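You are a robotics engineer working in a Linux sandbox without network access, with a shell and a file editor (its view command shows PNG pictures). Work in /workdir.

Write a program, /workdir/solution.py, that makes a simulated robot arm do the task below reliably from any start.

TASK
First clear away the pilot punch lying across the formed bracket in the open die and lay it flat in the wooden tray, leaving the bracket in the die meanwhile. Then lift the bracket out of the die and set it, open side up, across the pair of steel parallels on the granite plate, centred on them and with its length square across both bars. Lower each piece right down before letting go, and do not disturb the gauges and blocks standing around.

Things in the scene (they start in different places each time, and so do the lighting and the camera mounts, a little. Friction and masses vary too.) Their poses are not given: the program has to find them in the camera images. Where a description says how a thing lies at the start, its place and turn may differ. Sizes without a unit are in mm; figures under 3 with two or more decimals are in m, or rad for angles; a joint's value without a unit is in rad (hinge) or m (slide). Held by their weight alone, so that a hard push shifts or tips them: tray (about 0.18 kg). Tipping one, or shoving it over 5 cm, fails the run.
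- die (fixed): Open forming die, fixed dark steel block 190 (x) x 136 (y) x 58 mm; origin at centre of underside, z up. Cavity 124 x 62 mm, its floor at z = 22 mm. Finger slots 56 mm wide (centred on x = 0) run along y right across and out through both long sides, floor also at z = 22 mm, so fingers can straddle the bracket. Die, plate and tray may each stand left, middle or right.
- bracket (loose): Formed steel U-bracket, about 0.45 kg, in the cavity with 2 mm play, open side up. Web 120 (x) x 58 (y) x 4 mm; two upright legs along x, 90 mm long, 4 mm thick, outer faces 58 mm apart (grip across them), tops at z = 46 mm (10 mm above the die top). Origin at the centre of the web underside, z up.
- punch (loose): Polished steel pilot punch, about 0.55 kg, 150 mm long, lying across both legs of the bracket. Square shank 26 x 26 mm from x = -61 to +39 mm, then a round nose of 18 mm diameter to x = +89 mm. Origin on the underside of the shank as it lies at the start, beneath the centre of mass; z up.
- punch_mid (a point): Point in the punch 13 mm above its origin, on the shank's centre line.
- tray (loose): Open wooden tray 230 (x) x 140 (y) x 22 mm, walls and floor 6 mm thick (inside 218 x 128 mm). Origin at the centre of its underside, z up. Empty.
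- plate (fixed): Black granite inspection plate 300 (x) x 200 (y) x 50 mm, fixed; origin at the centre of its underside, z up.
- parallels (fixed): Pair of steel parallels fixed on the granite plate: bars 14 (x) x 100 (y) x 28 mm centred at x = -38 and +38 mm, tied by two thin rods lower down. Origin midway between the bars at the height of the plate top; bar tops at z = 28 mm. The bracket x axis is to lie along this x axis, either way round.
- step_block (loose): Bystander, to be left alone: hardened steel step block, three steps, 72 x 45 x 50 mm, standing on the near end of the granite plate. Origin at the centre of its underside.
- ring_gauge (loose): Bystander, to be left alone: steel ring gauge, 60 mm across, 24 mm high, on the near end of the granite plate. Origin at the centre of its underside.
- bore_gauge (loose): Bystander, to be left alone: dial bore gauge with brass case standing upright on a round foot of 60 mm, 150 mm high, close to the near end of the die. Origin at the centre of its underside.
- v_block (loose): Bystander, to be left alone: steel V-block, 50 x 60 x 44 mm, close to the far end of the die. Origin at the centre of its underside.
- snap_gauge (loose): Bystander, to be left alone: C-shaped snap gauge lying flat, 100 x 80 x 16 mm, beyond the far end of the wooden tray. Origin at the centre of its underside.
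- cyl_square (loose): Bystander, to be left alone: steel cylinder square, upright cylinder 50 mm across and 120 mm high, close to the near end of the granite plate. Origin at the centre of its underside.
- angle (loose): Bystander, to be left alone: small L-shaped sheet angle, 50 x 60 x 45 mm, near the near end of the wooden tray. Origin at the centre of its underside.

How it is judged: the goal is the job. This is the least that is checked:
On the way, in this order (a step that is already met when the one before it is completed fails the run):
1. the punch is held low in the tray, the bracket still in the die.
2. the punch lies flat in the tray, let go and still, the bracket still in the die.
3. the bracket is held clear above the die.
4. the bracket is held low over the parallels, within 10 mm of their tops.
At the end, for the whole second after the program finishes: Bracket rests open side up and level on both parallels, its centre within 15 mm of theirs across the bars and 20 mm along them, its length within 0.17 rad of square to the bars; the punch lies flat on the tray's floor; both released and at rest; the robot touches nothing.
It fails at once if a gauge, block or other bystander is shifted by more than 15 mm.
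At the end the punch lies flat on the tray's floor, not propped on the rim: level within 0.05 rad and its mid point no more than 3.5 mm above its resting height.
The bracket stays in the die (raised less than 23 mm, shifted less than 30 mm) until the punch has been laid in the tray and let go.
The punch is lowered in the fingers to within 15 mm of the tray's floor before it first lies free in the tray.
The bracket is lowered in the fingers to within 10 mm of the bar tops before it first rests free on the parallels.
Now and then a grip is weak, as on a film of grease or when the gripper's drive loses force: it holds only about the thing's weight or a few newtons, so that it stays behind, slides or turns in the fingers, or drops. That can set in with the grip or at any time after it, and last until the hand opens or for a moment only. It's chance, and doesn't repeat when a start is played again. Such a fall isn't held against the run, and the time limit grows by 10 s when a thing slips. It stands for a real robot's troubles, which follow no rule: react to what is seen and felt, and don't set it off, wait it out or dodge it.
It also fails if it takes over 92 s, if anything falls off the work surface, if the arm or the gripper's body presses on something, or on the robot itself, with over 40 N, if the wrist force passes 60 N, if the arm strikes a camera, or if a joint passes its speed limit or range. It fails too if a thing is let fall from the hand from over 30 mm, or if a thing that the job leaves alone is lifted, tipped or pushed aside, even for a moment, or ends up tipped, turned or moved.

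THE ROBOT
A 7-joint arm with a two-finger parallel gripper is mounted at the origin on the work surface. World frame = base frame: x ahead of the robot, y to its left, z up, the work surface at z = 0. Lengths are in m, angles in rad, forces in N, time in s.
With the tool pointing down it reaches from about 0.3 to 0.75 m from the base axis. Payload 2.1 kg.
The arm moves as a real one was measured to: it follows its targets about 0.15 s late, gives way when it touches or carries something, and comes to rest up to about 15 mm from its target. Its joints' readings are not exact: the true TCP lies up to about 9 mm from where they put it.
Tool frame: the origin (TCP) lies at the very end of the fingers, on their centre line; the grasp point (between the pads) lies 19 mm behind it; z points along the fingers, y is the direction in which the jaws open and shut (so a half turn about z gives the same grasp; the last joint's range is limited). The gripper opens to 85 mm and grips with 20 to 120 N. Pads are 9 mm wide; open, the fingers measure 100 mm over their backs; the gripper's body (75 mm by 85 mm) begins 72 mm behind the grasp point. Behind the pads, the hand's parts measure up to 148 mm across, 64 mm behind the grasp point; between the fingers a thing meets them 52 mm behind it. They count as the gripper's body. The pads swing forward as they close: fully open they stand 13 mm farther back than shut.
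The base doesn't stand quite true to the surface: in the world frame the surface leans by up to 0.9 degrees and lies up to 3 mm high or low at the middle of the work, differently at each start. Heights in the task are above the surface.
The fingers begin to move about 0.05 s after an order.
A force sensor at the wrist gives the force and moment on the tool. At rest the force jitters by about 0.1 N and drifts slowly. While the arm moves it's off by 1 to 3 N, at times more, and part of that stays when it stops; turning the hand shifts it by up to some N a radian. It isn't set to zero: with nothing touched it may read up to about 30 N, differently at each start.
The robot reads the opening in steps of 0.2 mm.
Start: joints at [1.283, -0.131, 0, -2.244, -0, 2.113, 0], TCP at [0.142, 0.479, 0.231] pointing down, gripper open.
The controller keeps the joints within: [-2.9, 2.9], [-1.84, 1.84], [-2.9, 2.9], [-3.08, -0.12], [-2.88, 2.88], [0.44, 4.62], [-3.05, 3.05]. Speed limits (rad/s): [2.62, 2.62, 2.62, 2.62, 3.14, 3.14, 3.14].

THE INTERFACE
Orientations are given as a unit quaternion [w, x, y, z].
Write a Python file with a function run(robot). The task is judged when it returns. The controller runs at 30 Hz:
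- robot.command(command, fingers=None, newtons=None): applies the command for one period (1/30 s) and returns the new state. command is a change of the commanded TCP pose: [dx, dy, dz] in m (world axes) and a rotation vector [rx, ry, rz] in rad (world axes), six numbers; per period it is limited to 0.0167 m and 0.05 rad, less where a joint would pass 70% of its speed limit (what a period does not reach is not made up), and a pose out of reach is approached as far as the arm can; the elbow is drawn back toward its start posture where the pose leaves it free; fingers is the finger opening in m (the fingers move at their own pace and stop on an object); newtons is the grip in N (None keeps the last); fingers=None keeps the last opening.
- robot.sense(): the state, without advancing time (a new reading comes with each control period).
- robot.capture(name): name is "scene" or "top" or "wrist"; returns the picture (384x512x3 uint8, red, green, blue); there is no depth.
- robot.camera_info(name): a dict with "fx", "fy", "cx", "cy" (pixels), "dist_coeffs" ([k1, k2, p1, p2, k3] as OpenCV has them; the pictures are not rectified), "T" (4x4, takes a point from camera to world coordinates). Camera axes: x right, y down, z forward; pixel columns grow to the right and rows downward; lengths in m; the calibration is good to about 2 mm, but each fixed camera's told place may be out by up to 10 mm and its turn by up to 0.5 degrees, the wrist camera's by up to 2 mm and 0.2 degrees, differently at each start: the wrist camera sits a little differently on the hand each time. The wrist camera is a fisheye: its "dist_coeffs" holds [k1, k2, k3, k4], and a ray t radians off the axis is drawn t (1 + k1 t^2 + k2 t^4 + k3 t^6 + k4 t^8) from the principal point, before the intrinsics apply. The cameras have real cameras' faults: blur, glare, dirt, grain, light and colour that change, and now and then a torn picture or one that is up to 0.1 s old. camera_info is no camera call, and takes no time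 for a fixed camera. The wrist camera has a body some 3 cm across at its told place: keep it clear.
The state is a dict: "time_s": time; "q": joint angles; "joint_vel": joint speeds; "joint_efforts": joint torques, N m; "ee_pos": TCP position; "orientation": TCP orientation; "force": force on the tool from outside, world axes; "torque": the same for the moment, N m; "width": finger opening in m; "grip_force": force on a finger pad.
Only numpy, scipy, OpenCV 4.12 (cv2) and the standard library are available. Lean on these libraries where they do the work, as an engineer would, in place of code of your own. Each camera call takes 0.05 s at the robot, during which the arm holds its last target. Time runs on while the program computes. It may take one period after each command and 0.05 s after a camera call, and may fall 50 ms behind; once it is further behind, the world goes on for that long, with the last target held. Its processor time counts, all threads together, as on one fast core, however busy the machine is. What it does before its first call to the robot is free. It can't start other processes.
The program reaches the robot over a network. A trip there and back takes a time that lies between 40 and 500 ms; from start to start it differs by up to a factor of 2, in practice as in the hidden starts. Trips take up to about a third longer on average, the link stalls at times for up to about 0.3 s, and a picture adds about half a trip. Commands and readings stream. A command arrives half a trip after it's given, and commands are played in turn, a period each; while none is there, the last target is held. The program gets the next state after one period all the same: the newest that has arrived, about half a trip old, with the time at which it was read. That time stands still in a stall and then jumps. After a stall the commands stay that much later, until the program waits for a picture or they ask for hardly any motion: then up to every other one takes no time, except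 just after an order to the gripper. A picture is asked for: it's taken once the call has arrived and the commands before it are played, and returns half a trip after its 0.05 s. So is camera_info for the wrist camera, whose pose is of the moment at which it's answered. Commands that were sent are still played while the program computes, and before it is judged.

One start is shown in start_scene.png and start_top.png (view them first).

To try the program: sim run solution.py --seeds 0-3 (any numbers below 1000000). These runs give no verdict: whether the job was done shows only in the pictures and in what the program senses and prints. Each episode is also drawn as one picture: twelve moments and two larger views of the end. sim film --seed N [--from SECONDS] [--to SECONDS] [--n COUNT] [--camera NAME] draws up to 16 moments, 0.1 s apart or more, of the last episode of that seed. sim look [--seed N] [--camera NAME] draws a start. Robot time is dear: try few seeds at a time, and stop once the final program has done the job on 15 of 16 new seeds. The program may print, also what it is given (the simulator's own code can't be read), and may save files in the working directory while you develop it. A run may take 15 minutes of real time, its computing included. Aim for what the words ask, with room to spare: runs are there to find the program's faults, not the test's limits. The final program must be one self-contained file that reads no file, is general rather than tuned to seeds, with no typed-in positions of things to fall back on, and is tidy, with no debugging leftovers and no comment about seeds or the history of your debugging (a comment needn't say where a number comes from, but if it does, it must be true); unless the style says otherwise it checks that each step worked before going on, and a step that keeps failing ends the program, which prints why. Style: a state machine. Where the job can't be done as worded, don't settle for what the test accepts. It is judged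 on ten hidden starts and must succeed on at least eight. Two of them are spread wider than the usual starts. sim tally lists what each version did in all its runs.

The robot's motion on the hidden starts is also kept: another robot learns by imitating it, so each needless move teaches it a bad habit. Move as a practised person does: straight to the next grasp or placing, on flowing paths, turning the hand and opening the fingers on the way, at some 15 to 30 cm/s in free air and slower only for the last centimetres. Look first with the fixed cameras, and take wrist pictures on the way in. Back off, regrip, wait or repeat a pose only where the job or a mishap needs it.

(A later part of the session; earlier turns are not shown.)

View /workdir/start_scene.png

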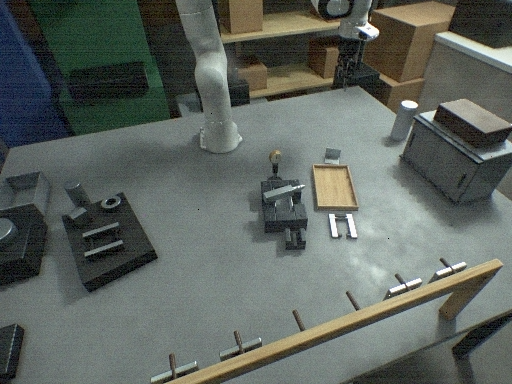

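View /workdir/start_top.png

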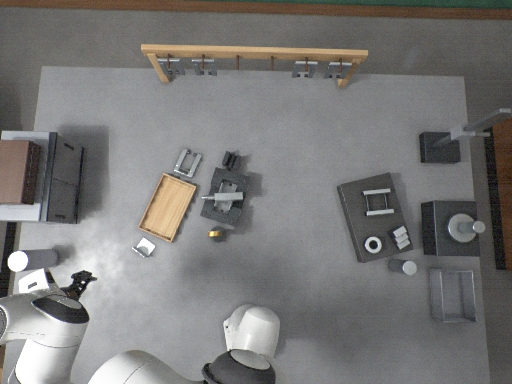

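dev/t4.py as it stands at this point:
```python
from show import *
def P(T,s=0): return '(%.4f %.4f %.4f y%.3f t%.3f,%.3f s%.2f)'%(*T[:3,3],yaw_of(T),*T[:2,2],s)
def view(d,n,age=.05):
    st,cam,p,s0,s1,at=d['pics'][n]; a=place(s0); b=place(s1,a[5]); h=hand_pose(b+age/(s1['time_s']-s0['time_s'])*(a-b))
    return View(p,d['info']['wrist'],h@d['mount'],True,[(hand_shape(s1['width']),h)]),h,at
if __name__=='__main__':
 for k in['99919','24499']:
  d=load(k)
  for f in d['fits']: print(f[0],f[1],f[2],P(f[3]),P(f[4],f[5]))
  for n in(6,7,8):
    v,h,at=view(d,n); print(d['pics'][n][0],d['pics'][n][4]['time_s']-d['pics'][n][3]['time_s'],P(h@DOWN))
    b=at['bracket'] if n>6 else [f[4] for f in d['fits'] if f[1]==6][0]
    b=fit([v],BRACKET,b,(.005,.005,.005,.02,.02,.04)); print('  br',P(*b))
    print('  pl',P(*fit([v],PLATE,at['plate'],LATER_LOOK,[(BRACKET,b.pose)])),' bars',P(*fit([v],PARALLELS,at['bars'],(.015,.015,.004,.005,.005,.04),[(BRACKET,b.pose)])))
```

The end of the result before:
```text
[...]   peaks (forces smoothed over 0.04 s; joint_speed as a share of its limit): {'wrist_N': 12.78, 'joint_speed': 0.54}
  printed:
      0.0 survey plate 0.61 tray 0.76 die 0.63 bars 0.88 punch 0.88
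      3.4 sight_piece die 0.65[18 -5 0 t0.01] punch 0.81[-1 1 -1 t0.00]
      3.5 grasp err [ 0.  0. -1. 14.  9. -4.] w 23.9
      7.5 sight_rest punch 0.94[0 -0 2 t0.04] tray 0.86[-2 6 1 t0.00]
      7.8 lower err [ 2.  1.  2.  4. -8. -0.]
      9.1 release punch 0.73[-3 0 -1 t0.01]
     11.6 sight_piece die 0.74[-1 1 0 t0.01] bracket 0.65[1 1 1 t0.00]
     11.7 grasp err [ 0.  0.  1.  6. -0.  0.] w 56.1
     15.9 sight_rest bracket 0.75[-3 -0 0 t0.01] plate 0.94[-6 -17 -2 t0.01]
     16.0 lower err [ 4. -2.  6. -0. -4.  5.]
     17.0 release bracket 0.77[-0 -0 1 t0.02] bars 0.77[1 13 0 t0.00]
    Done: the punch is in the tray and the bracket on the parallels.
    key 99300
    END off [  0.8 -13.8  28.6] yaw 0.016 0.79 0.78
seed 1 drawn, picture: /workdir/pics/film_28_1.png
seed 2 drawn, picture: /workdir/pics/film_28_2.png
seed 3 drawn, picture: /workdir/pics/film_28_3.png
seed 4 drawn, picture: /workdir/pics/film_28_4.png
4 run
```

```bash
cd /workdir; python3 dev/show.py l 99300 15.0 17.3 1;  python3 dev/show.py l 89068 16.2 18.3 1; python3 dev/show.py l 24499 5.3 7.6 1; python3 dev/show.py p 24499 89068 99300; cat > dev/t8.py <<'E'
from t4 import *
for k in sys.argv[1:]:
  d=load(k)
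  for n,(st,cam,p,s0,s1,at) in enumerate(d['pics']):
    if st.startswith('sight'): print(k,st,'%.3f %.3f'%(s0['time_s'],s1['time_s']),((s1['ee_pos']-s0['ee_pos'])*1e3).round(1),'qd %.2f %.2f'%(np.linalg.norm(s0['joint_vel']),np.linalg.norm(s1['joint_vel'])))
E
python3 dev/t8.py 24499 89068 63888 99300
```

View /workdir/pics/a.png

```text
15.03 carry    [ 0.551 -0.077  0.196] v0.27 [  11.   48.   -7.    5.    7. -136.] [-0.  0. -0.] [-3.7  1.6 -6.7] w56.1 g68
15.06 carry    [ 0.549 -0.086  0.196] v0.27 [  11.   47.   -7.    4.    7. -136.] [-0.  0. -0.] [-5.1  2.1 -6.7] w56.1 g68
15.09 carry    [ 0.548 -0.095  0.196] v0.27 [  11.   47.   -6.    4.    7. -136.] [-0.  0. -0.] [-5.9  1.7 -7.8] w56.1 g68
15.12 carry    [ 0.546 -0.104  0.196] v0.27 [  10.   47.   -5.    4.    8. -136.] [-0.  0. -0.] [-3.8  3.6 -7.2] w56.1 g68
15.16 carry    [ 0.544 -0.112  0.196] v0.27 [   9.   47.   -4.    4.    8. -136.] [-0.  0. -0.] [-3.9  1.9 -8.6] w56.1 g68
15.19 carry    [ 0.542 -0.121  0.196] v0.27 [   9.   47.   -3.    4.    8. -135.] [-0.  0. -0.] [-4.1  1.9 -7.6] w56.1 g68
15.22 carry    [ 0.541 -0.128  0.196] v0.27 [   8.   49.   -2.    3.    8. -139.] [-0.  0. -0.] [-4.   1.4 -7. ] w56.1 g68
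15.26 carry    [ 0.538 -0.139  0.196] v0.27 [   7.   47.   -1.    3.    8. -134.] [-0.  0. -0.] [-3.5  1.  -4.3] w56.1 g68
15.29 carry    [ 0.536 -0.148  0.196] v0.27 [   5.   47.    0.    3.    8. -131.] [-0.  0. -0.] [-4.6  1.9 -4.3] w56.1 g68
15.32 carry    [ 0.533 -0.156  0.196] v0.27 [   4.   46.    2.    3.    8. -127.] [-0.  0. -0.] [-2.7  1.4 -7.2] w56.1 g68
15.36 carry    [ 0.53  -0.165  0.195] v0.27 [   2.   45.    3.    3.    9. -122.] [-0.  0. -0.] [-3.2  0.  -6.4] w56.1 g68
15.39 carry    [ 0.528 -0.173  0.195] v0.27 [   0.   44.    4.    2.   10. -115.] [-0.  0. -0.] [-2.8  0.2 -5.4] w56.1 g68
15.43 carry    [ 0.525 -0.181  0.194] v0.26 [  -1.   43.    4.    2.   11. -108.] [-0.  0. -0.] [-5.1  2.2 -5. ] w56.1 g68
15.45 carry    [ 0.523 -0.187  0.193] v0.26 [  -3.   43.    5.    2.   12. -103.] [-0.  0. -0.] [-5.7  2.  -4.4] w56.1 g68
15.49 carry    [ 0.52  -0.198  0.192] v0.25 [ -5.  39.   5.   1.  13. -91.] [-0.  0. -0.] [-5.5  2.6 -5.8] w56.1 g68
15.53 carry    [ 0.518 -0.205  0.19 ] v0.24 [ -6.  36.   6.  -0.  13. -82.] [-0.  0. -0.] [-6.   0.3 -5.9] w56.1 g68
15.56 carry    [ 0.517 -0.213  0.189] v0.23 [ -7.  33.   6.  -2.  14. -72.] [-0.  0. -0.] [-6.1  0.2 -6.4] w56.1 g68
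15.58 carry    [ 0.516 -0.218  0.188] v0.22 [ -7.  31.   7.  -3.  14. -65.] [-0.  0. -0.] [-5.4  0.9 -6.1] w56.1 g68
15.62 carry    [ 0.515 -0.225  0.186] v0.21 [ -8.  27.   8.  -5.  14. -55.] [-0.  0. -0.] [-6.1  0.8 -6.1] w56.1 g68
15.66 carry    [ 0.514 -0.233  0.184] v0.20 [ -8.  21.   8.  -7.  14. -45.] [-0.  0. -0.] [-5.6 -0.2 -6.9] w56.1 g68
15.69 carry    [ 0.513 -0.239  0.182] v0.18 [ -9.  18.   8.  -9.  15. -39.] [-0.  0. -0.] [-6.7  0.2 -5.1] w56.1 g68
15.72 carry    [ 0.513 -0.244  0.18 ] v0.16 [ -9.  14.   8. -10.  15. -33.] [-0.  0. -0.] [-5.2 -0.7 -5.7] w56.1 g68
15.76 carry    [ 0.513 -0.248  0.178] v0.14 [ -9.  11.   9. -11.  15. -29.] [-0.  0. -0.] [-5.1  0.2 -6.4] w56.1 g68
15.79 carry    [ 0.513 -0.251  0.175] v0.13 [ -9.   8.   9. -12.  15. -26.] [-0.  0. -0.] [-5.8  0.4 -6.1] w56.1 g68
15.82 carry    [ 0.513 -0.253  0.174] v0.11 [ -8.   6.  10. -12.  14. -24.] [-0.  0. -0.] [-6.2  1.3 -6.4] w56.1 g68
15.86 carry    [ 0.513 -0.256  0.171] v0.10 [ -8.   3.   9. -13.  14. -21.] [-0.  0. -0.] [-4.7 -0.2 -6. ] w56.1 g68
15.98 lower    [ 0.515 -0.26   0.161] v0.08 [ -6.  -0.   3. -14.  13. -16.] [-0.  0. -0.] [-5.5  0.4 -6.8] w56.1 g68
15.98 lower    [ 0.515 -0.26   0.161] v0.00 [ -6.   0.   6. -14.  13. -17.] [ 0.  0. -0.] [-5.5  0.4 -6.8] w56.1 g68
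16.07 lower    [ 0.517 -0.26   0.155] v0.06 [ -4.   2.   4. -15.  14. -16.] [ 0.  0. -0.] [-5.6  0.8 -7.1] w56.1 g68
16.12 lower    [ 0.517 -0.26   0.154] v0.04 [ -3.   4.   6. -15.  14. -16.] [ 1.  0. -0.] [-4.4  1.7 -7.4] w56.1 g68
16.15 lower    [ 0.518 -0.259  0.153] v0.02 [ -3.   6.   9. -15.  14. -16.] [ 1. -0. -0.] [-5.1  1.7 -6.7] w56.1 g68
16.18 lower    [ 0.518 -0.259  0.153] v0.01 [ -2.   7.  13. -16.  13. -17.] [ 1. -0.  0.] [-5.4  1.8 -6.9] w56.1 g68
16.22 lower    [ 0.518 -0.259  0.153] v0.01 [ -1.   9.  17. -16.  13. -18.] [ 1. -0.  0.] [-5.1  1.9 -6. ] w56.1 g68
16.25 lower    [ 0.518 -0.259  0.153] v0.01 [ -1.  10.  21. -16.  12. -18.] [ 2. -0.  0.] [-5.6  2.  -5.5] w56.1 g68
16.27 lower    [ 0.519 -0.26   0.153] v0.02 [ -0.  11.  25. -16.  11. -19.] [ 2. -1.  0.] [-5.3  2.2 -5.5] w56.1 g68
16.32 lower    [ 0.519 -0.26   0.152] v0.04 [  0.  12.  28. -15.  10. -19.] [ 2. -1.  0.] [-4.9  2.  -5.1] w56.1 g68
16.34 lower    [ 0.519 -0.261  0.151] v0.06 [  0.  12.  31. -15.   9. -20.] [ 2. -1.  0.] [-5.   2.5 -5.4] w56.1 g68
16.38 lower    [ 0.519 -0.263  0.148] v0.08 [  0.  12.  32. -14.   9. -19.] [ 2. -1.  0.] [-5.6  2.5 -5.3] w56.1 g68
16.41 lower    [ 0.518 -0.264  0.145] v0.11 [  0.  11.  33. -13.   8. -18.] [ 2. -1.  0.] [-5.3  2.5 -5.4] w56.1 g68
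16.45 lower    [ 0.518 -0.267  0.14 ] v0.13 [ -0.   9.  32. -12.   8. -17.] [ 3. -1.  0.] [-4.9  2.3 -4.9] w56.1 g68
16.48 lower    [ 0.517 -0.268  0.137] v0.15 [ -1.   7.  32. -11.   8. -15.] [ 3. -1.  0.] [-6.3  1.7 -4.5] w56.1 g68
16.51 lower    [ 0.517 -0.27   0.132] v0.16 [ -1.   5.  30. -10.   8. -14.] [ 3. -1.  0.] [-5.2  1.8 -5.5] w56.1 g68
16.55 lower    [ 0.516 -0.273  0.126] v0.17 [ -2.   3.  26.  -9.   8. -12.] [ 3. -1.  0.] [-5.3 -1.1 -5.8] w56.1 g68
16.58 lower    [ 0.516 -0.274  0.121] v0.17 [ -2.   1.  23.  -7.   8. -10.] [ 3. -1.  0.] [-4.4 -2.3 -7.6] w56.1 g68
16.62 lower    [ 0.516 -0.276  0.115] v0.16 [-2. -1. 19. -6.  8. -8.] [ 3. -1.  0.] [-3.5 -0.7 -7.5] w56.1 g68
16.65 lower    [ 0.516 -0.277  0.111] v0.15 [-2. -2. 16. -5.  8. -7.] [ 4. -1.  0.] [-4.   0.5 -7.2] w56.1 g68
16.68 lower    [ 0.516 -0.278  0.106] v0.14 [-2. -3. 13. -4.  8. -5.] [ 4. -0.  0.] [-4.3 -0.3 -6.8] w56.1 g68
16.72 lower    [ 0.516 -0.279  0.102] v0.12 [-2. -4. 10. -4.  7. -4.] [ 4. -0.  0.] [-4.8  0.6 -8.3] w56.1 g68
16.75 lower    [ 0.516 -0.279  0.098] v0.11 [-1. -4.  8. -3.  7. -3.] [4. 0. 0.] [-4.9  0.9 -7.4] w56.1 g68
16.78 lower    [ 0.517 -0.279  0.095] v0.09 [-1. -4.  6. -2.  6. -1.] [4. 1. 0.] [-5.2  0.8 -6.6] w56.1 g68
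16.82 lower    [ 0.518 -0.279  0.093] v0.08 [-0. -3.  5. -1.  5.  0.] [4. 1. 0.] [-5.4  1.5 -5.9] w56.1 g68
16.85 lower    [ 0.519 -0.278  0.091] v0.06 [ 1. -3.  5. -1.  4.  1.] [4. 1. 0.] [-13.1   4.1  21.7] w56.3 g72
16.88 lower    [ 0.52  -0.278  0.092] v0.04 [ 2. -3.  6. -1.  1.  2.] [4. 1. 0.] [-6.2  2.3 -0.2] w56.1 g69
16.91 lower    [ 0.521 -0.278  0.092] v0.04 [ 3. -3.  8. -2. -1.  3.] [4. 2. 0.] [-4.3  0.8 -3.1] w56.1 g68
16.95 lower    [ 0.521 -0.278  0.092] v0.02 [ 3. -3.  9. -1. -3.  4.] [4. 2. 0.] [-5.7  1.4 -0.8] w56.1 g68
16.98 lower    [ 0.521 -0.278  0.092] v0.01 [ 3. -2. 10. -1. -4.  4.] [4. 2. 0.] [-6.3  1.   1.3] w56.1 g69
17.02 lower    [ 0.522 -0.278  0.092] v0.01 [ 4. -2. 12. -0. -4.  5.] [3. 2. 0.] [-6.1  1.2  2. ] w56.1 g69
17.05 release  [ 0.522 -0.278  0.092] v0.00 [ 4. -2.  5.  0. -5.  5.] [3. 2. 0.] [-6.3  1.4  3.5] w56.1 g69
17.08 release  [ 0.522 -0.277  0.092] v0.00 [ 4. -2.  5.  1. -5.  5.] [3. 2. 0.] [-6.8  1.6  4.9] w56.1 g69
17.12 release  [ 0.522 -0.277  0.091] v0.00 [ 4. -2.  5.  1. -6.  4.] [3. 2. 0.] [-7.7  1.3  6.5] w56.1 g69
17.15 release  [ 0.522 -0.277  0.091] v0.00 [ 4. -2.  5.  2. -6.  4.] [3. 2. 0.] [-7.4  1.5  8. ] w56.1 g70
17.18 release  [ 0.522 -0.277  0.091] v0.00 [ 4. -2.  5.  2. -7.  4.] [3. 2. 0.] [-7.8  1.8  9.4] w56.1 g70
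17.22 release  [ 0.522 -0.277  0.091] v0.01 [ 4. -2.  4.  2. -7.  4.] [3. 2. 0.] [-5.   0.9  0.3] w59.8 g0
17.25 release  [ 0.522 -0.277  0.09 ] v0.03 [ 4. -2.  3.  3. -8.  4.] [3. 2. 0.] [-4.8  0.7 -1.2] w64.7 g0
17.28 release  [ 0.521 -0.276  0.089] v0.04 [ 3. -1.  2.  4. -7.  5.] [3. 2. 0.] [-5.4  1.7 -1. ] w69.6 g0
16.20 carry    [ 0.47  -0.345  0.197] v0.27 [ 12.  49.   1.   3.  16. -68.] [-0.  0. -0.] [ -1.7  -3.1 -12.1] w56.1 g69
16.23 carry    [ 0.467 -0.351  0.196] v0.27 [ 12.  50.   2.   3.  17. -68.] [-0.  0. -0.] [ -1.5  -2.4 -11.1] w56.1 g69
16.27 carry    [ 0.461 -0.36   0.196] v0.27 [ 10.  47.   2.   1.  17. -64.] [-0.  0. -0.] [ -1.3  -1.9 -10.9] w56.1 g69
16.30 carry    [ 0.457 -0.368  0.195] v0.27 [  8.  46.   3.   0.  18. -60.] [-0.  0. -0.] [ -0.5  -0.9 -10.1] w56.1 g69
16.33 carry    [ 0.453 -0.376  0.194] v0.27 [  7.  45.   4.  -1.  18. -57.] [-0.  0. -0.] [-0.1 -2.1 -9.7] w56.1 g69
16.37 carry    [ 0.449 -0.383  0.193] v0.26 [  6.  43.   4.  -3.  19. -53.] [-0.  0. -0.] [-1.4 -2.9 -9.7] w56.1 g69
16.39 carry    [ 0.446 -0.389  0.192] v0.26 [  5.  42.   5.  -4.  20. -50.] [-0.  0. -0.] [ -1.1  -3.5 -10.7] w56.1 g69
16.43 carry    [ 0.442 -0.398  0.19 ] v0.25 [  3.  37.   5.  -5.  20. -45.] [-0.  0. -0.] [ -1.9  -2.7 -11.3] w56.1 g69
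16.47 carry    [ 0.438 -0.405  0.189] v0.23 [  2.  34.   5.  -6.  20. -41.] [-0.  0. -0.] [ -1.6  -4.6 -11.8] w56.1 g69
16.50 carry    [ 0.436 -0.412  0.187] v0.22 [  0.  31.   6.  -6.  20. -37.] [-0.  0. -0.] [ -1.3  -3.8 -11.5] w56.1 g69
16.53 carry    [ 0.433 -0.418  0.186] v0.20 [ -1.  27.   6.  -7.  21. -33.] [-0.  0. -0.] [ -2.1  -3.9 -11.2] w56.1 g69
16.56 carry    [ 0.431 -0.422  0.184] v0.19 [ -2.  25.   7.  -7.  21. -30.] [-0.  0. -0.] [ -1.7  -4.6 -11.3] w56.1 g69
16.60 carry    [ 0.429 -0.428  0.182] v0.18 [ -4.  20.   7.  -7.  21. -27.] [-0.  0. -0.] [ -1.8  -4.1 -10.8] w56.1 g69
16.62 carry    [ 0.427 -0.432  0.18 ] v0.16 [ -5.  18.   8.  -7.  20. -25.] [-0.  0. -0.] [ -2.1  -2.3 -11.6] w56.1 g69
16.67 carry    [ 0.426 -0.437  0.178] v0.14 [ -6.  13.   8.  -7.  20. -23.] [-0.  0. -0.] [ -2.2  -2.8 -12.6] w56.1 g69
16.69 carry    [ 0.425 -0.44   0.176] v0.13 [ -7.  11.   9.  -7.  20. -22.] [-0.  0. -0.] [ -2.8  -2.8 -11.8] w56.1 g69
16.73 carry    [ 0.424 -0.442  0.174] v0.11 [ -7.   8.   9.  -8.  20. -21.] [-0.  0. -0.] [ -2.9  -4.  -11.6] w56.1 g69
16.76 carry    [ 0.424 -0.445  0.171] v0.10 [ -8.   6.  10.  -8.  20. -20.] [-0.  0. -0.] [ -3.   -3.8 -10.6] w56.1 g69
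17.00 lower    [ 0.427 -0.449  0.155] v0.07 [ -5.   2.  -4. -10.  20. -12.] [-0.  0. -0.] [ -0.4  -2.7 -12.9] w56.1 g69
17.03 lower    [ 0.427 -0.449  0.154] v0.03 [ -4.   2.  -2. -10.  20. -11.] [ 0. -0.  0.] [ -0.2  -2.4 -12.9] w56.1 g69
17.07 lower    [ 0.428 -0.449  0.153] v0.02 [ -4.   3.   2. -10.  19. -10.] [ 1. -0.  0.] [ -0.8  -1.3 -12.5] w56.1 g69
17.10 lower    [ 0.428 -0.449  0.153] v0.01 [ -3.   4.   6. -10.  19.  -9.] [ 1. -1.  0.] [ -1.   -1.1 -11.6] w56.1 g69
17.13 lower    [ 0.428 -0.449  0.153] v0.01 [ -3.   5.  10. -11.  18.  -8.] [ 1. -1.  0.] [ -1.2  -1.8 -11.2] w56.1 g69
17.17 lower    [ 0.428 -0.449  0.153] v0.01 [ -2.   5.  14. -11.  18.  -8.] [ 1. -1.  0.] [ -2.   -1.8 -10.4] w56.1 g69
17.19 lower    [ 0.429 -0.449  0.152] v0.02 [ -2.   6.  18. -11.  17.  -7.] [ 2. -1.  0.] [ -1.7  -2.  -10.1] w56.1 g69
17.23 lower    [ 0.429 -0.45   0.151] v0.04 [ -2.   6.  22. -11.  15.  -6.] [ 2. -1.  0.] [-0.8 -0.8 -9.9] w56.1 g69
17.27 lower    [ 0.429 -0.451  0.149] v0.07 [ -1.   6.  24. -11.  14.  -6.] [ 2. -2.  0.] [-0.6 -1.3 -9.4] w56.1 g69
17.30 lower    [ 0.429 -0.452  0.146] v0.10 [ -1.   6.  26. -10.  12.  -5.] [ 2. -2.  0.] [-1.  -1.6 -9.1] w56.1 g69
17.33 lower    [ 0.429 -0.453  0.141] v0.13 [-1.  6. 28. -9. 11. -5.] [ 2. -2.  0.] [-1.1 -1.  -9.4] w56.1 g69
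17.37 lower    [ 0.428 -0.454  0.137] v0.15 [-1.  5. 28. -8. 11. -4.] [ 3. -2.  0.] [ -0.8   0.2 -10.3] w56.1 g69
17.40 lower    [ 0.428 -0.455  0.131] v0.17 [-2.  4. 26. -7. 10. -4.] [ 3. -2.  0.] [ -1.2  -1.5 -10.2] w56.1 g69
17.43 lower    [ 0.428 -0.456  0.125] v0.18 [-2.  4. 24. -6. 10. -4.] [ 3. -2.  0.] [ -1.5  -1.8 -11.8] w56.1 g69
17.47 lower    [ 0.427 -0.457  0.119] v0.19 [-2.  3. 22. -5. 10. -4.] [ 3. -2.  0.] [ -1.9  -2.6 -13.3] w56.1 g69
17.50 lower    [ 0.427 -0.458  0.113] v0.19 [-2.  2. 18. -4. 10. -4.] [ 3. -2.  0.] [ -1.2  -2.7 -12.9] w56.1 g69
17.53 lower    [ 0.427 -0.459  0.107] v0.18 [-2.  1. 15. -3. 10. -4.] [ 3. -2.  0.] [ -0.9  -1.4 -11.2] w56.1 g69
17.56 lower    [ 0.427 -0.46   0.103] v0.17 [-2. -0. 13. -2.  9. -4.] [ 4. -2.  0.] [ -0.5  -1.6 -11.6] w56.1 g69
17.60 lower    [ 0.427 -0.461  0.096] v0.16 [-2. -1.  9. -2.  9. -3.] [ 4. -2.  0.] [ -0.1  -2.5 -11.4] w56.1 g69
17.62 lower    [ 0.428 -0.461  0.093] v0.14 [-2. -1.  7. -1.  9. -3.] [ 4. -2.  0.] [ -1.4  -3.1 -11.3] w56.1 g69
17.67 lower    [ 0.428 -0.461  0.087] v0.12 [-2. -2.  3. -1.  8. -2.] [ 4. -2.  0.] [ -2.4  -2.3 -12.9] w56.1 g69
17.69 lower    [ 0.429 -0.462  0.086] v0.07 [-1. -2.  3. -1.  7. -2.] [ 4. -2.  0.] [-15.3   9.3  29. ] w56.1 g74
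17.73 lower    [ 0.43  -0.462  0.087] v0.06 [ 0. -3.  5. -4.  2. -2.] [ 4. -1.  0.] [-0.6 -4.3 -9.5] w56.1 g69
17.77 lower    [ 0.431 -0.463  0.087] v0.03 [ 2. -3.  7. -5. -1. -1.] [ 4. -1.  0.] [ -1.1  -2.6 -10.4] w56.1 g69
17.80 lower    [ 0.432 -0.463  0.086] v0.02 [ 2. -3.  7. -5. -2. -0.] [ 4. -1.  0.] [-2.7 -2.8 -3.4] w56.1 g69
17.83 lower    [ 0.432 -0.463  0.086] v0.01 [ 2. -3.  8. -4. -3. -0.] [ 4. -1.  0.] [-2.9 -1.2 -0.2] w56.1 g70
17.87 release  [ 0.432 -0.463  0.086] v0.00 [ 2. -3.  5. -4. -4. -1.] [ 4. -0.  0.] [-2.  -0.3  1.7] w56.1 g70
17.90 release  [ 0.432 -0.463  0.086] v0.00 [ 2. -3.  5. -3. -4. -1.] [ 4. -0.  0.] [-3.6 -1.5  1.9] w56.1 g70
17.93 release  [ 0.432 -0.463  0.086] v0.00 [ 2. -3.  5. -3. -5. -1.] [ 4. -0.  0.] [-3.5 -1.5  1.5] w56.6 g50
17.97 release  [ 0.432 -0.463  0.085] v0.01 [ 2. -3.  4. -2. -5. -1.] [ 4. -0.  0.] [-1.8 -2.6 -5.6] w60.8 g0
18.00 release  [ 0.432 -0.462  0.085] v0.03 [ 2. -3.  4. -1. -6. -1.] [ 4. -0.  0.] [-1.7 -2.3 -5.7] w65.7 g0
18.03 release  [ 0.432 -0.462  0.084] v0.03 [ 2. -2.  3. -0. -6. -1.] [ 4. -0.  0.] [-1.7 -2.8 -5.3] w70.6 g0
18.18 withdraw [ 0.433 -0.46   0.082] v0.02 [ 3. -0.  1.  4. -8.  0.] [ 4. -0.  0.] [-0.8 -2.3 -5.7] w84.9 g0
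18.22 withdraw [ 0.433 -0.46   0.082] v0.00 [ 3. -0. -1.  4. -9.  0.] [ 4. -0.  0.] [-1.  -1.9 -5.8] w85.1 g0
18.25 withdraw [ 0.433 -0.46   0.082] v0.00 [ 3. -0. -3.  5. -9.  0.] [ 4. -0.  0.] [-1.1 -1.9 -5.6] w85.1 g0
18.27 withdraw [ 0.433 -0.46   0.082] v0.00 [ 3. -0. -5.  5. -9.  0.] [ 3. -0.  0.] [-1.  -1.8 -5.5] w85.1 g0
5.32 grasp    [ 0.539 -0.28   0.084] v0.09 [ 1.  0.  8. -3.  4.  1.] [5. 2. 1.] [-4.1 -2.2 -1.8] w54.1 g0
5.35 grasp    [ 0.539 -0.279  0.082] v0.07 [ 1.  1.  6. -2.  4.  2.] [5. 2. 1.] [-3.7 -2.9 -2.2] w54.1 g0
5.38 grasp    [ 0.54  -0.279  0.08 ] v0.06 [ 2.  1.  5. -2.  4.  3.] [5. 2. 1.] [-3.8 -2.4 -2.9] w54.1 g0
5.42 grasp    [ 0.54  -0.279  0.078] v0.05 [ 2.  1.  4. -1.  3.  3.] [5. 1. 1.] [-3.4 -2.1 -2.8] w54.1 g0
5.45 grasp    [ 0.541 -0.278  0.077] v0.03 [ 2.  2.  3. -0.  3.  3.] [5. 1. 1.] [-3.3 -2.  -2.4] w54.1 g0
5.47 grasp    [ 0.541 -0.278  0.076] v0.03 [3. 2. 2. 0. 2. 3.] [4. 1. 0.] [-3.6 -2.  -2.1] w54.1 g0
5.52 grasp    [ 0.541 -0.278  0.076] v0.02 [3. 2. 2. 2. 2. 3.] [4. 1. 0.] [-3.6 -2.  -1.6] w54.1 g0
5.55 grasp    [ 0.541 -0.278  0.076] v0.01 [3. 2. 1. 3. 1. 2.] [4. 1. 0.] [-3.2 -2.  -1.8] w53.4 g0
5.58 grasp    [ 0.541 -0.278  0.075] v0.01 [3. 2. 1. 4. 0. 1.] [4. 1. 0.] [-3.6 -1.8 -1.7] w49.2 g0
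5.61 grasp    [ 0.541 -0.279  0.075] v0.01 [3. 2. 1. 5. 0. 1.] [4. 1. 0.] [-3.6 -1.9 -1.9] w45.5 g0
5.64 grasp    [ 0.541 -0.279  0.075] v0.01 [ 3.  1.  1.  6. -0.  0.] [4. 1. 0.] [-3.4 -2.  -2. ] w40.6 g0
5.68 grasp    [ 0.541 -0.279  0.075] v0.01 [ 2.  1.  1.  8. -1. -1.] [4. 1. 0.] [-3.8 -2.1 -2. ] w34.4 g0
5.71 grasp    [ 0.541 -0.279  0.075] v0.00 [ 2.  1.  0.  9. -1. -1.] [4. 1. 0.] [-3.9 -2.2 -2.2] w30.5 g0
5.74 grasp    [ 0.541 -0.279  0.075] v0.01 [ 2.  1.  0.  9. -1. -2.] [4. 1. 0.] [0.9 4.9 3.7] w25.6 g9
5.78 grasp    [ 0.542 -0.279  0.075] v0.03 [ 3.  1.  1. 10. -4. -2.] [4. 1. 0.] [-2.4 -3.2 -4.8] w23.4 g62
5.82 grasp    [ 0.542 -0.279  0.075] v0.01 [ 3.  1.  1. 11. -4. -2.] [4. 1. 0.] [-4.9 -3.1  1.7] w23.4 g63
5.85 grasp    [ 0.542 -0.279  0.075] v0.01 [ 4.  2.  1. 12. -5. -2.] [4. 1. 0.] [-4.8 -2.2  0.9] w23.4 g62
5.88 carry    [ 0.542 -0.278  0.075] v0.00 [ 0.  0.  0. 13. -5. -2.] [4. 1. 0.] [-4.9 -2.1  0.5] w23.4 g63
5.91 carry    [ 0.542 -0.278  0.075] v0.00 [ 0.  0. -1. 14. -6. -3.] [4. 1. 0.] [-5.2 -1.9  1.5] w23.4 g63
5.94 carry    [ 0.542 -0.278  0.075] v0.00 [ 0.  0. -2. 14. -6. -3.] [4. 1. 0.] [-4.7 -2.2  1.2] w23.4 g62
5.98 carry    [ 0.542 -0.278  0.075] v0.01 [ 1.  0. -3. 16. -7. -3.] [4. 1. 0.] [-6. -3.  1.] w23.4 g62
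6.02 carry    [ 0.543 -0.278  0.075] v0.01 [ 1.  0. -6. 16. -8. -3.] [4. 1. 0.] [-3.8 -2.7 -3.4] w24.8 g28
6.05 carry    [ 0.543 -0.277  0.075] v0.02 [ 1.  1. -8. 18. -8. -2.] [3. 1. 0.] [-4.3 -3.  -0.9] w24.8 g28
6.08 carry    [ 0.544 -0.277  0.075] v0.03 [  2.   2. -11.  19.  -9.  -1.] [3. 1. 0.] [-3.3 -3.1 -2.6] w24.8 g28
6.12 carry    [ 0.544 -0.276  0.075] v0.03 [  3.   3. -15.  19.  -9.   0.] [3. 1. 0.] [-3.8 -1.9 -3.6] w24.8 g26
6.15 carry    [ 0.545 -0.275  0.075] v0.02 [  3.   3. -20.  19. -10.   2.] [3. 1. 0.] [-3.9 -1.9 -3.9] w24.8 g26
6.18 carry    [ 0.545 -0.275  0.075] v0.02 [  3.   3. -25.  18. -10.   5.] [2. 1. 0.] [-4.2 -1.8 -3.8] w24.8 g25
6.22 carry    [ 0.546 -0.275  0.076] v0.02 [  4.   3. -31.  17.  -9.   6.] [2. 1. 0.] [-4.2 -1.5 -3.7] w24.8 g25
6.24 carry    [ 0.546 -0.275  0.077] v0.03 [  4.   2. -37.  17.  -9.   5.] [2. 1. 0.] [-4.2 -1.5 -4.2] w24.8 g24
6.28 carry    [ 0.546 -0.275  0.078] v0.05 [  3.   1. -43.  16.  -7.   4.] [2. 1. 0.] [-3.8 -1.8 -4.5] w24.8 g24
6.31 carry    [ 0.546 -0.276  0.081] v0.08 [  3.  -1. -47.  15.  -6.   0.] [2. 1. 0.] [-3.6 -2.  -5.5] w24.8 g22
6.35 carry    [ 0.546 -0.276  0.086] v0.12 [  3.  -3. -50.  14.  -5.  -5.] [2. 0. 0.] [-4.3 -2.2 -5.6] w24.8 g19
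6.38 carry    [ 0.547 -0.276  0.091] v0.16 [  3.  -6. -52.  14.  -4. -10.] [2. 0. 0.] [-5.  -2.4 -4.7] w24.8 g14
6.42 carry    [ 0.547 -0.276  0.098] v0.20 [  2.  -9. -53.  13.  -4. -16.] [1. 0. 0.] [-4.4 -2.6 -2.4] w22.9 g0
6.44 carry    [ 0.548 -0.275  0.103] v0.23 [  2. -12. -55.  13.  -4. -25.] [1. 0. 0.] [-2.9 -2.5 -3.2] w16.7 g0
6.48 carry    [ 0.548 -0.274  0.114] v0.25 [  2. -15. -52.  13.  -5. -33.] [1. 0. 0.] [-3.7 -3.5 -3.8] w6.6 g0
6.51 search   [ 0.549 -0.273  0.121] v0.27 [  1. -18. -51.  13.  -6. -42.] [1. 0. 0.] [-3.2 -3.7 -2.6] w1.5 g0
6.55 search   [ 0.55  -0.27   0.132] v0.29 [  1. -18. -44.  14.  -8. -48.] [1. 0. 0.] [-4.1 -1.4 -0.7] w0.0 g0
6.58 search   [ 0.551 -0.268  0.139] v0.30 [ -0. -18. -42.  14.  -9. -54.] [1. 0. 0.] [-5.2 -2.3 -0.5] w0.0 g0
6.62 search   [ 0.552 -0.264  0.151] v0.30 [ -1. -15. -33.  15. -10. -54.] [1. 0. 0.] [-4.  -2.1 -2.5] w4.7 g0
6.65 search   [ 0.552 -0.259  0.159] v0.29 [ -1. -11. -27.  16. -11. -54.] [1. 0. 0.] [-3.7 -4.3 -0.9] w9.6 g0
6.68 search   [ 0.553 -0.255  0.167] v0.27 [ -2.  -6. -21.  17. -12. -52.] [1. 0. 0.] [-5.3 -4.1 -0.6] w14.8 g0
6.71 search   [ 0.554 -0.252  0.173] v0.25 [ -3.  -1. -17.  18. -13. -51.] [1. 0. 0.] [-5.6 -4.9  1.9] w18.5 g0
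6.75 search   [ 0.554 -0.247  0.18 ] v0.22 [ -4.   7.  -9.  18. -14. -44.] [1. 0. 0.] [-2.9 -1.5  0.4] w24.6 g0
6.78 search   [ 0.555 -0.244  0.184] v0.17 [ -6.  13.  -5.  17. -14. -42.] [1. 0. 0.] [-4.6 -0.6 -1. ] w28.5 g0
6.81 search   [ 0.555 -0.242  0.188] v0.13 [ -7.  20.  -0.  16. -14. -38.] [1. 0. 0.] [-4.1 -0.3 -1.8] w33.5 g0
6.85 search   [ 0.556 -0.241  0.191] v0.08 [ -7.  27.   4.  14. -14. -32.] [0. 0. 0.] [-3.9 -0.1 -1. ] w39.6 g0
6.88 search   [ 0.557 -0.242  0.192] v0.06 [ -8.  32.   7.  11. -15. -30.] [0. 0. 0.] [-3.2 -0.7 -1.2] w44.8 g0
6.91 search   [ 0.558 -0.243  0.193] v0.06 [ -8.  35.   9.   9. -16. -28.] [0. 0. 0.] [-4.1 -1.1 -1.4] w48.5 g0
6.95 search   [ 0.558 -0.246  0.193] v0.07 [ -9.  36.  10.   7. -16. -25.] [0. 0. 0.] [-4.8 -0.3 -0.8] w53.4 g0
6.98 search   [ 0.559 -0.25   0.192] v0.11 [ -9.  36.  10.   5. -17. -24.] [0. 0. 0.] [-4.  -1.  -1.4] w53.9 g0
7.01 search   [ 0.559 -0.253  0.192] v0.14 [-10.  36.  10.   5. -17. -23.] [0. 0. 0.] [-4.6 -1.  -1.7] w53.9 g0
7.05 search   [ 0.56 -0.26  0.19] v0.16 [-10.  31.   9.   3. -16. -23.] [0. 0. 0.] [-2.9 -1.4 -2.1] w53.9 g0
7.08 search   [ 0.56  -0.264  0.189] v0.18 [-10.  29.   8.   2. -16. -23.] [0. 0. 0.] [-3.7 -1.5  0.1] w54.1 g0
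7.12 search   [ 0.561 -0.272  0.187] v0.19 [ -9.  22.   7.  -0. -16. -23.] [0. 0. 0.] [-4.9 -0.4 -0.7] w54.1 g0
7.14 search   [ 0.561 -0.276  0.186] v0.18 [ -9.  19.   5.  -2. -15. -23.] [0. 0. 0.] [-4.  -1.5 -1.5] w54.1 g0
7.18 search   [ 0.562 -0.283  0.184] v0.17 [ -8.  12.   3.  -4. -14. -23.] [0. 0. 0.] [-4.9 -2.7 -2.9] w54.1 g0
7.22 search   [ 0.563 -0.287  0.182] v0.14 [ -7.   8.   2.  -5. -14. -23.] [0. 0. 0.] [-3.6 -3.1 -2.9] w54.1 g0
7.24 search   [ 0.564 -0.29   0.181] v0.12 [ -6.   5.   1.  -6. -14. -23.] [0. 0. 0.] [-3.9 -4.2 -3. ] w54.1 g0
7.28 search   [ 0.565 -0.292  0.18 ] v0.10 [ -5.   2.  -1.  -7. -13. -22.] [0. 0. 0.] [-3.4 -4.6 -2.7] w54.1 g0
24499 sight_piece 4.350 4.483 [  5.2  -4.6 -10.8] qd 0.53 0.36
24499 sight_piece 8.275 8.392 [ -2.    0.8 -10.8] qd 0.26 0.28
24499 sight_rest 12.217 12.350 [-0.1  2.1 -9.3] qd 0.23 0.15
24499 sight_piece 16.817 16.967 [  0.8  -5.  -11.6] qd 0.30 0.27
24499 sight_rest 22.108 22.225 [ 2.   3.7 -9.4] qd 0.37 0.30
89068 sight_piece 3.842 3.958 [ 3.2 -1.9 -9.3] qd 0.51 0.34
89068 sight_rest 7.700 7.825 [-1.8  0.6 -6.9] qd 0.38 0.32
89068 sight_piece 12.092 12.292 [  6.9  -6.  -15.2] qd 0.52 0.20
89068 sight_rest 16.758 16.958 [  2.4  -4.5 -14.8] qd 0.30 0.17
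63888 sight_piece 4.958 5.100 [  2.7  -5.9 -12.2] qd 0.74 0.45
63888 sight_rest 9.100 9.317 [  6.6   9.1 -15.8] qd 0.46 0.24
63888 sight_piece 14.067 14.217 [ -0.8  -4.7 -11. ] qd 0.35 0.21
63888 sight_rest 20.183 20.317 [  1.3   3.1 -10.8] qd 0.50 0.33
99300 sight_piece 3.367 3.508 [  6.3  -1.5 -11.2] qd 0.48 0.34
99300 sight_rest 7.475 7.775 [-14.8  13.7 -14.8] qd 0.86 0.28
99300 sight_piece 11.567 11.692 [ 4.2 -2.3 -9.2] qd 0.29 0.23
99300 sight_rest 15.858 15.975 [ 1.6 -3.9 -9. ] qd 0.32 0.25
```

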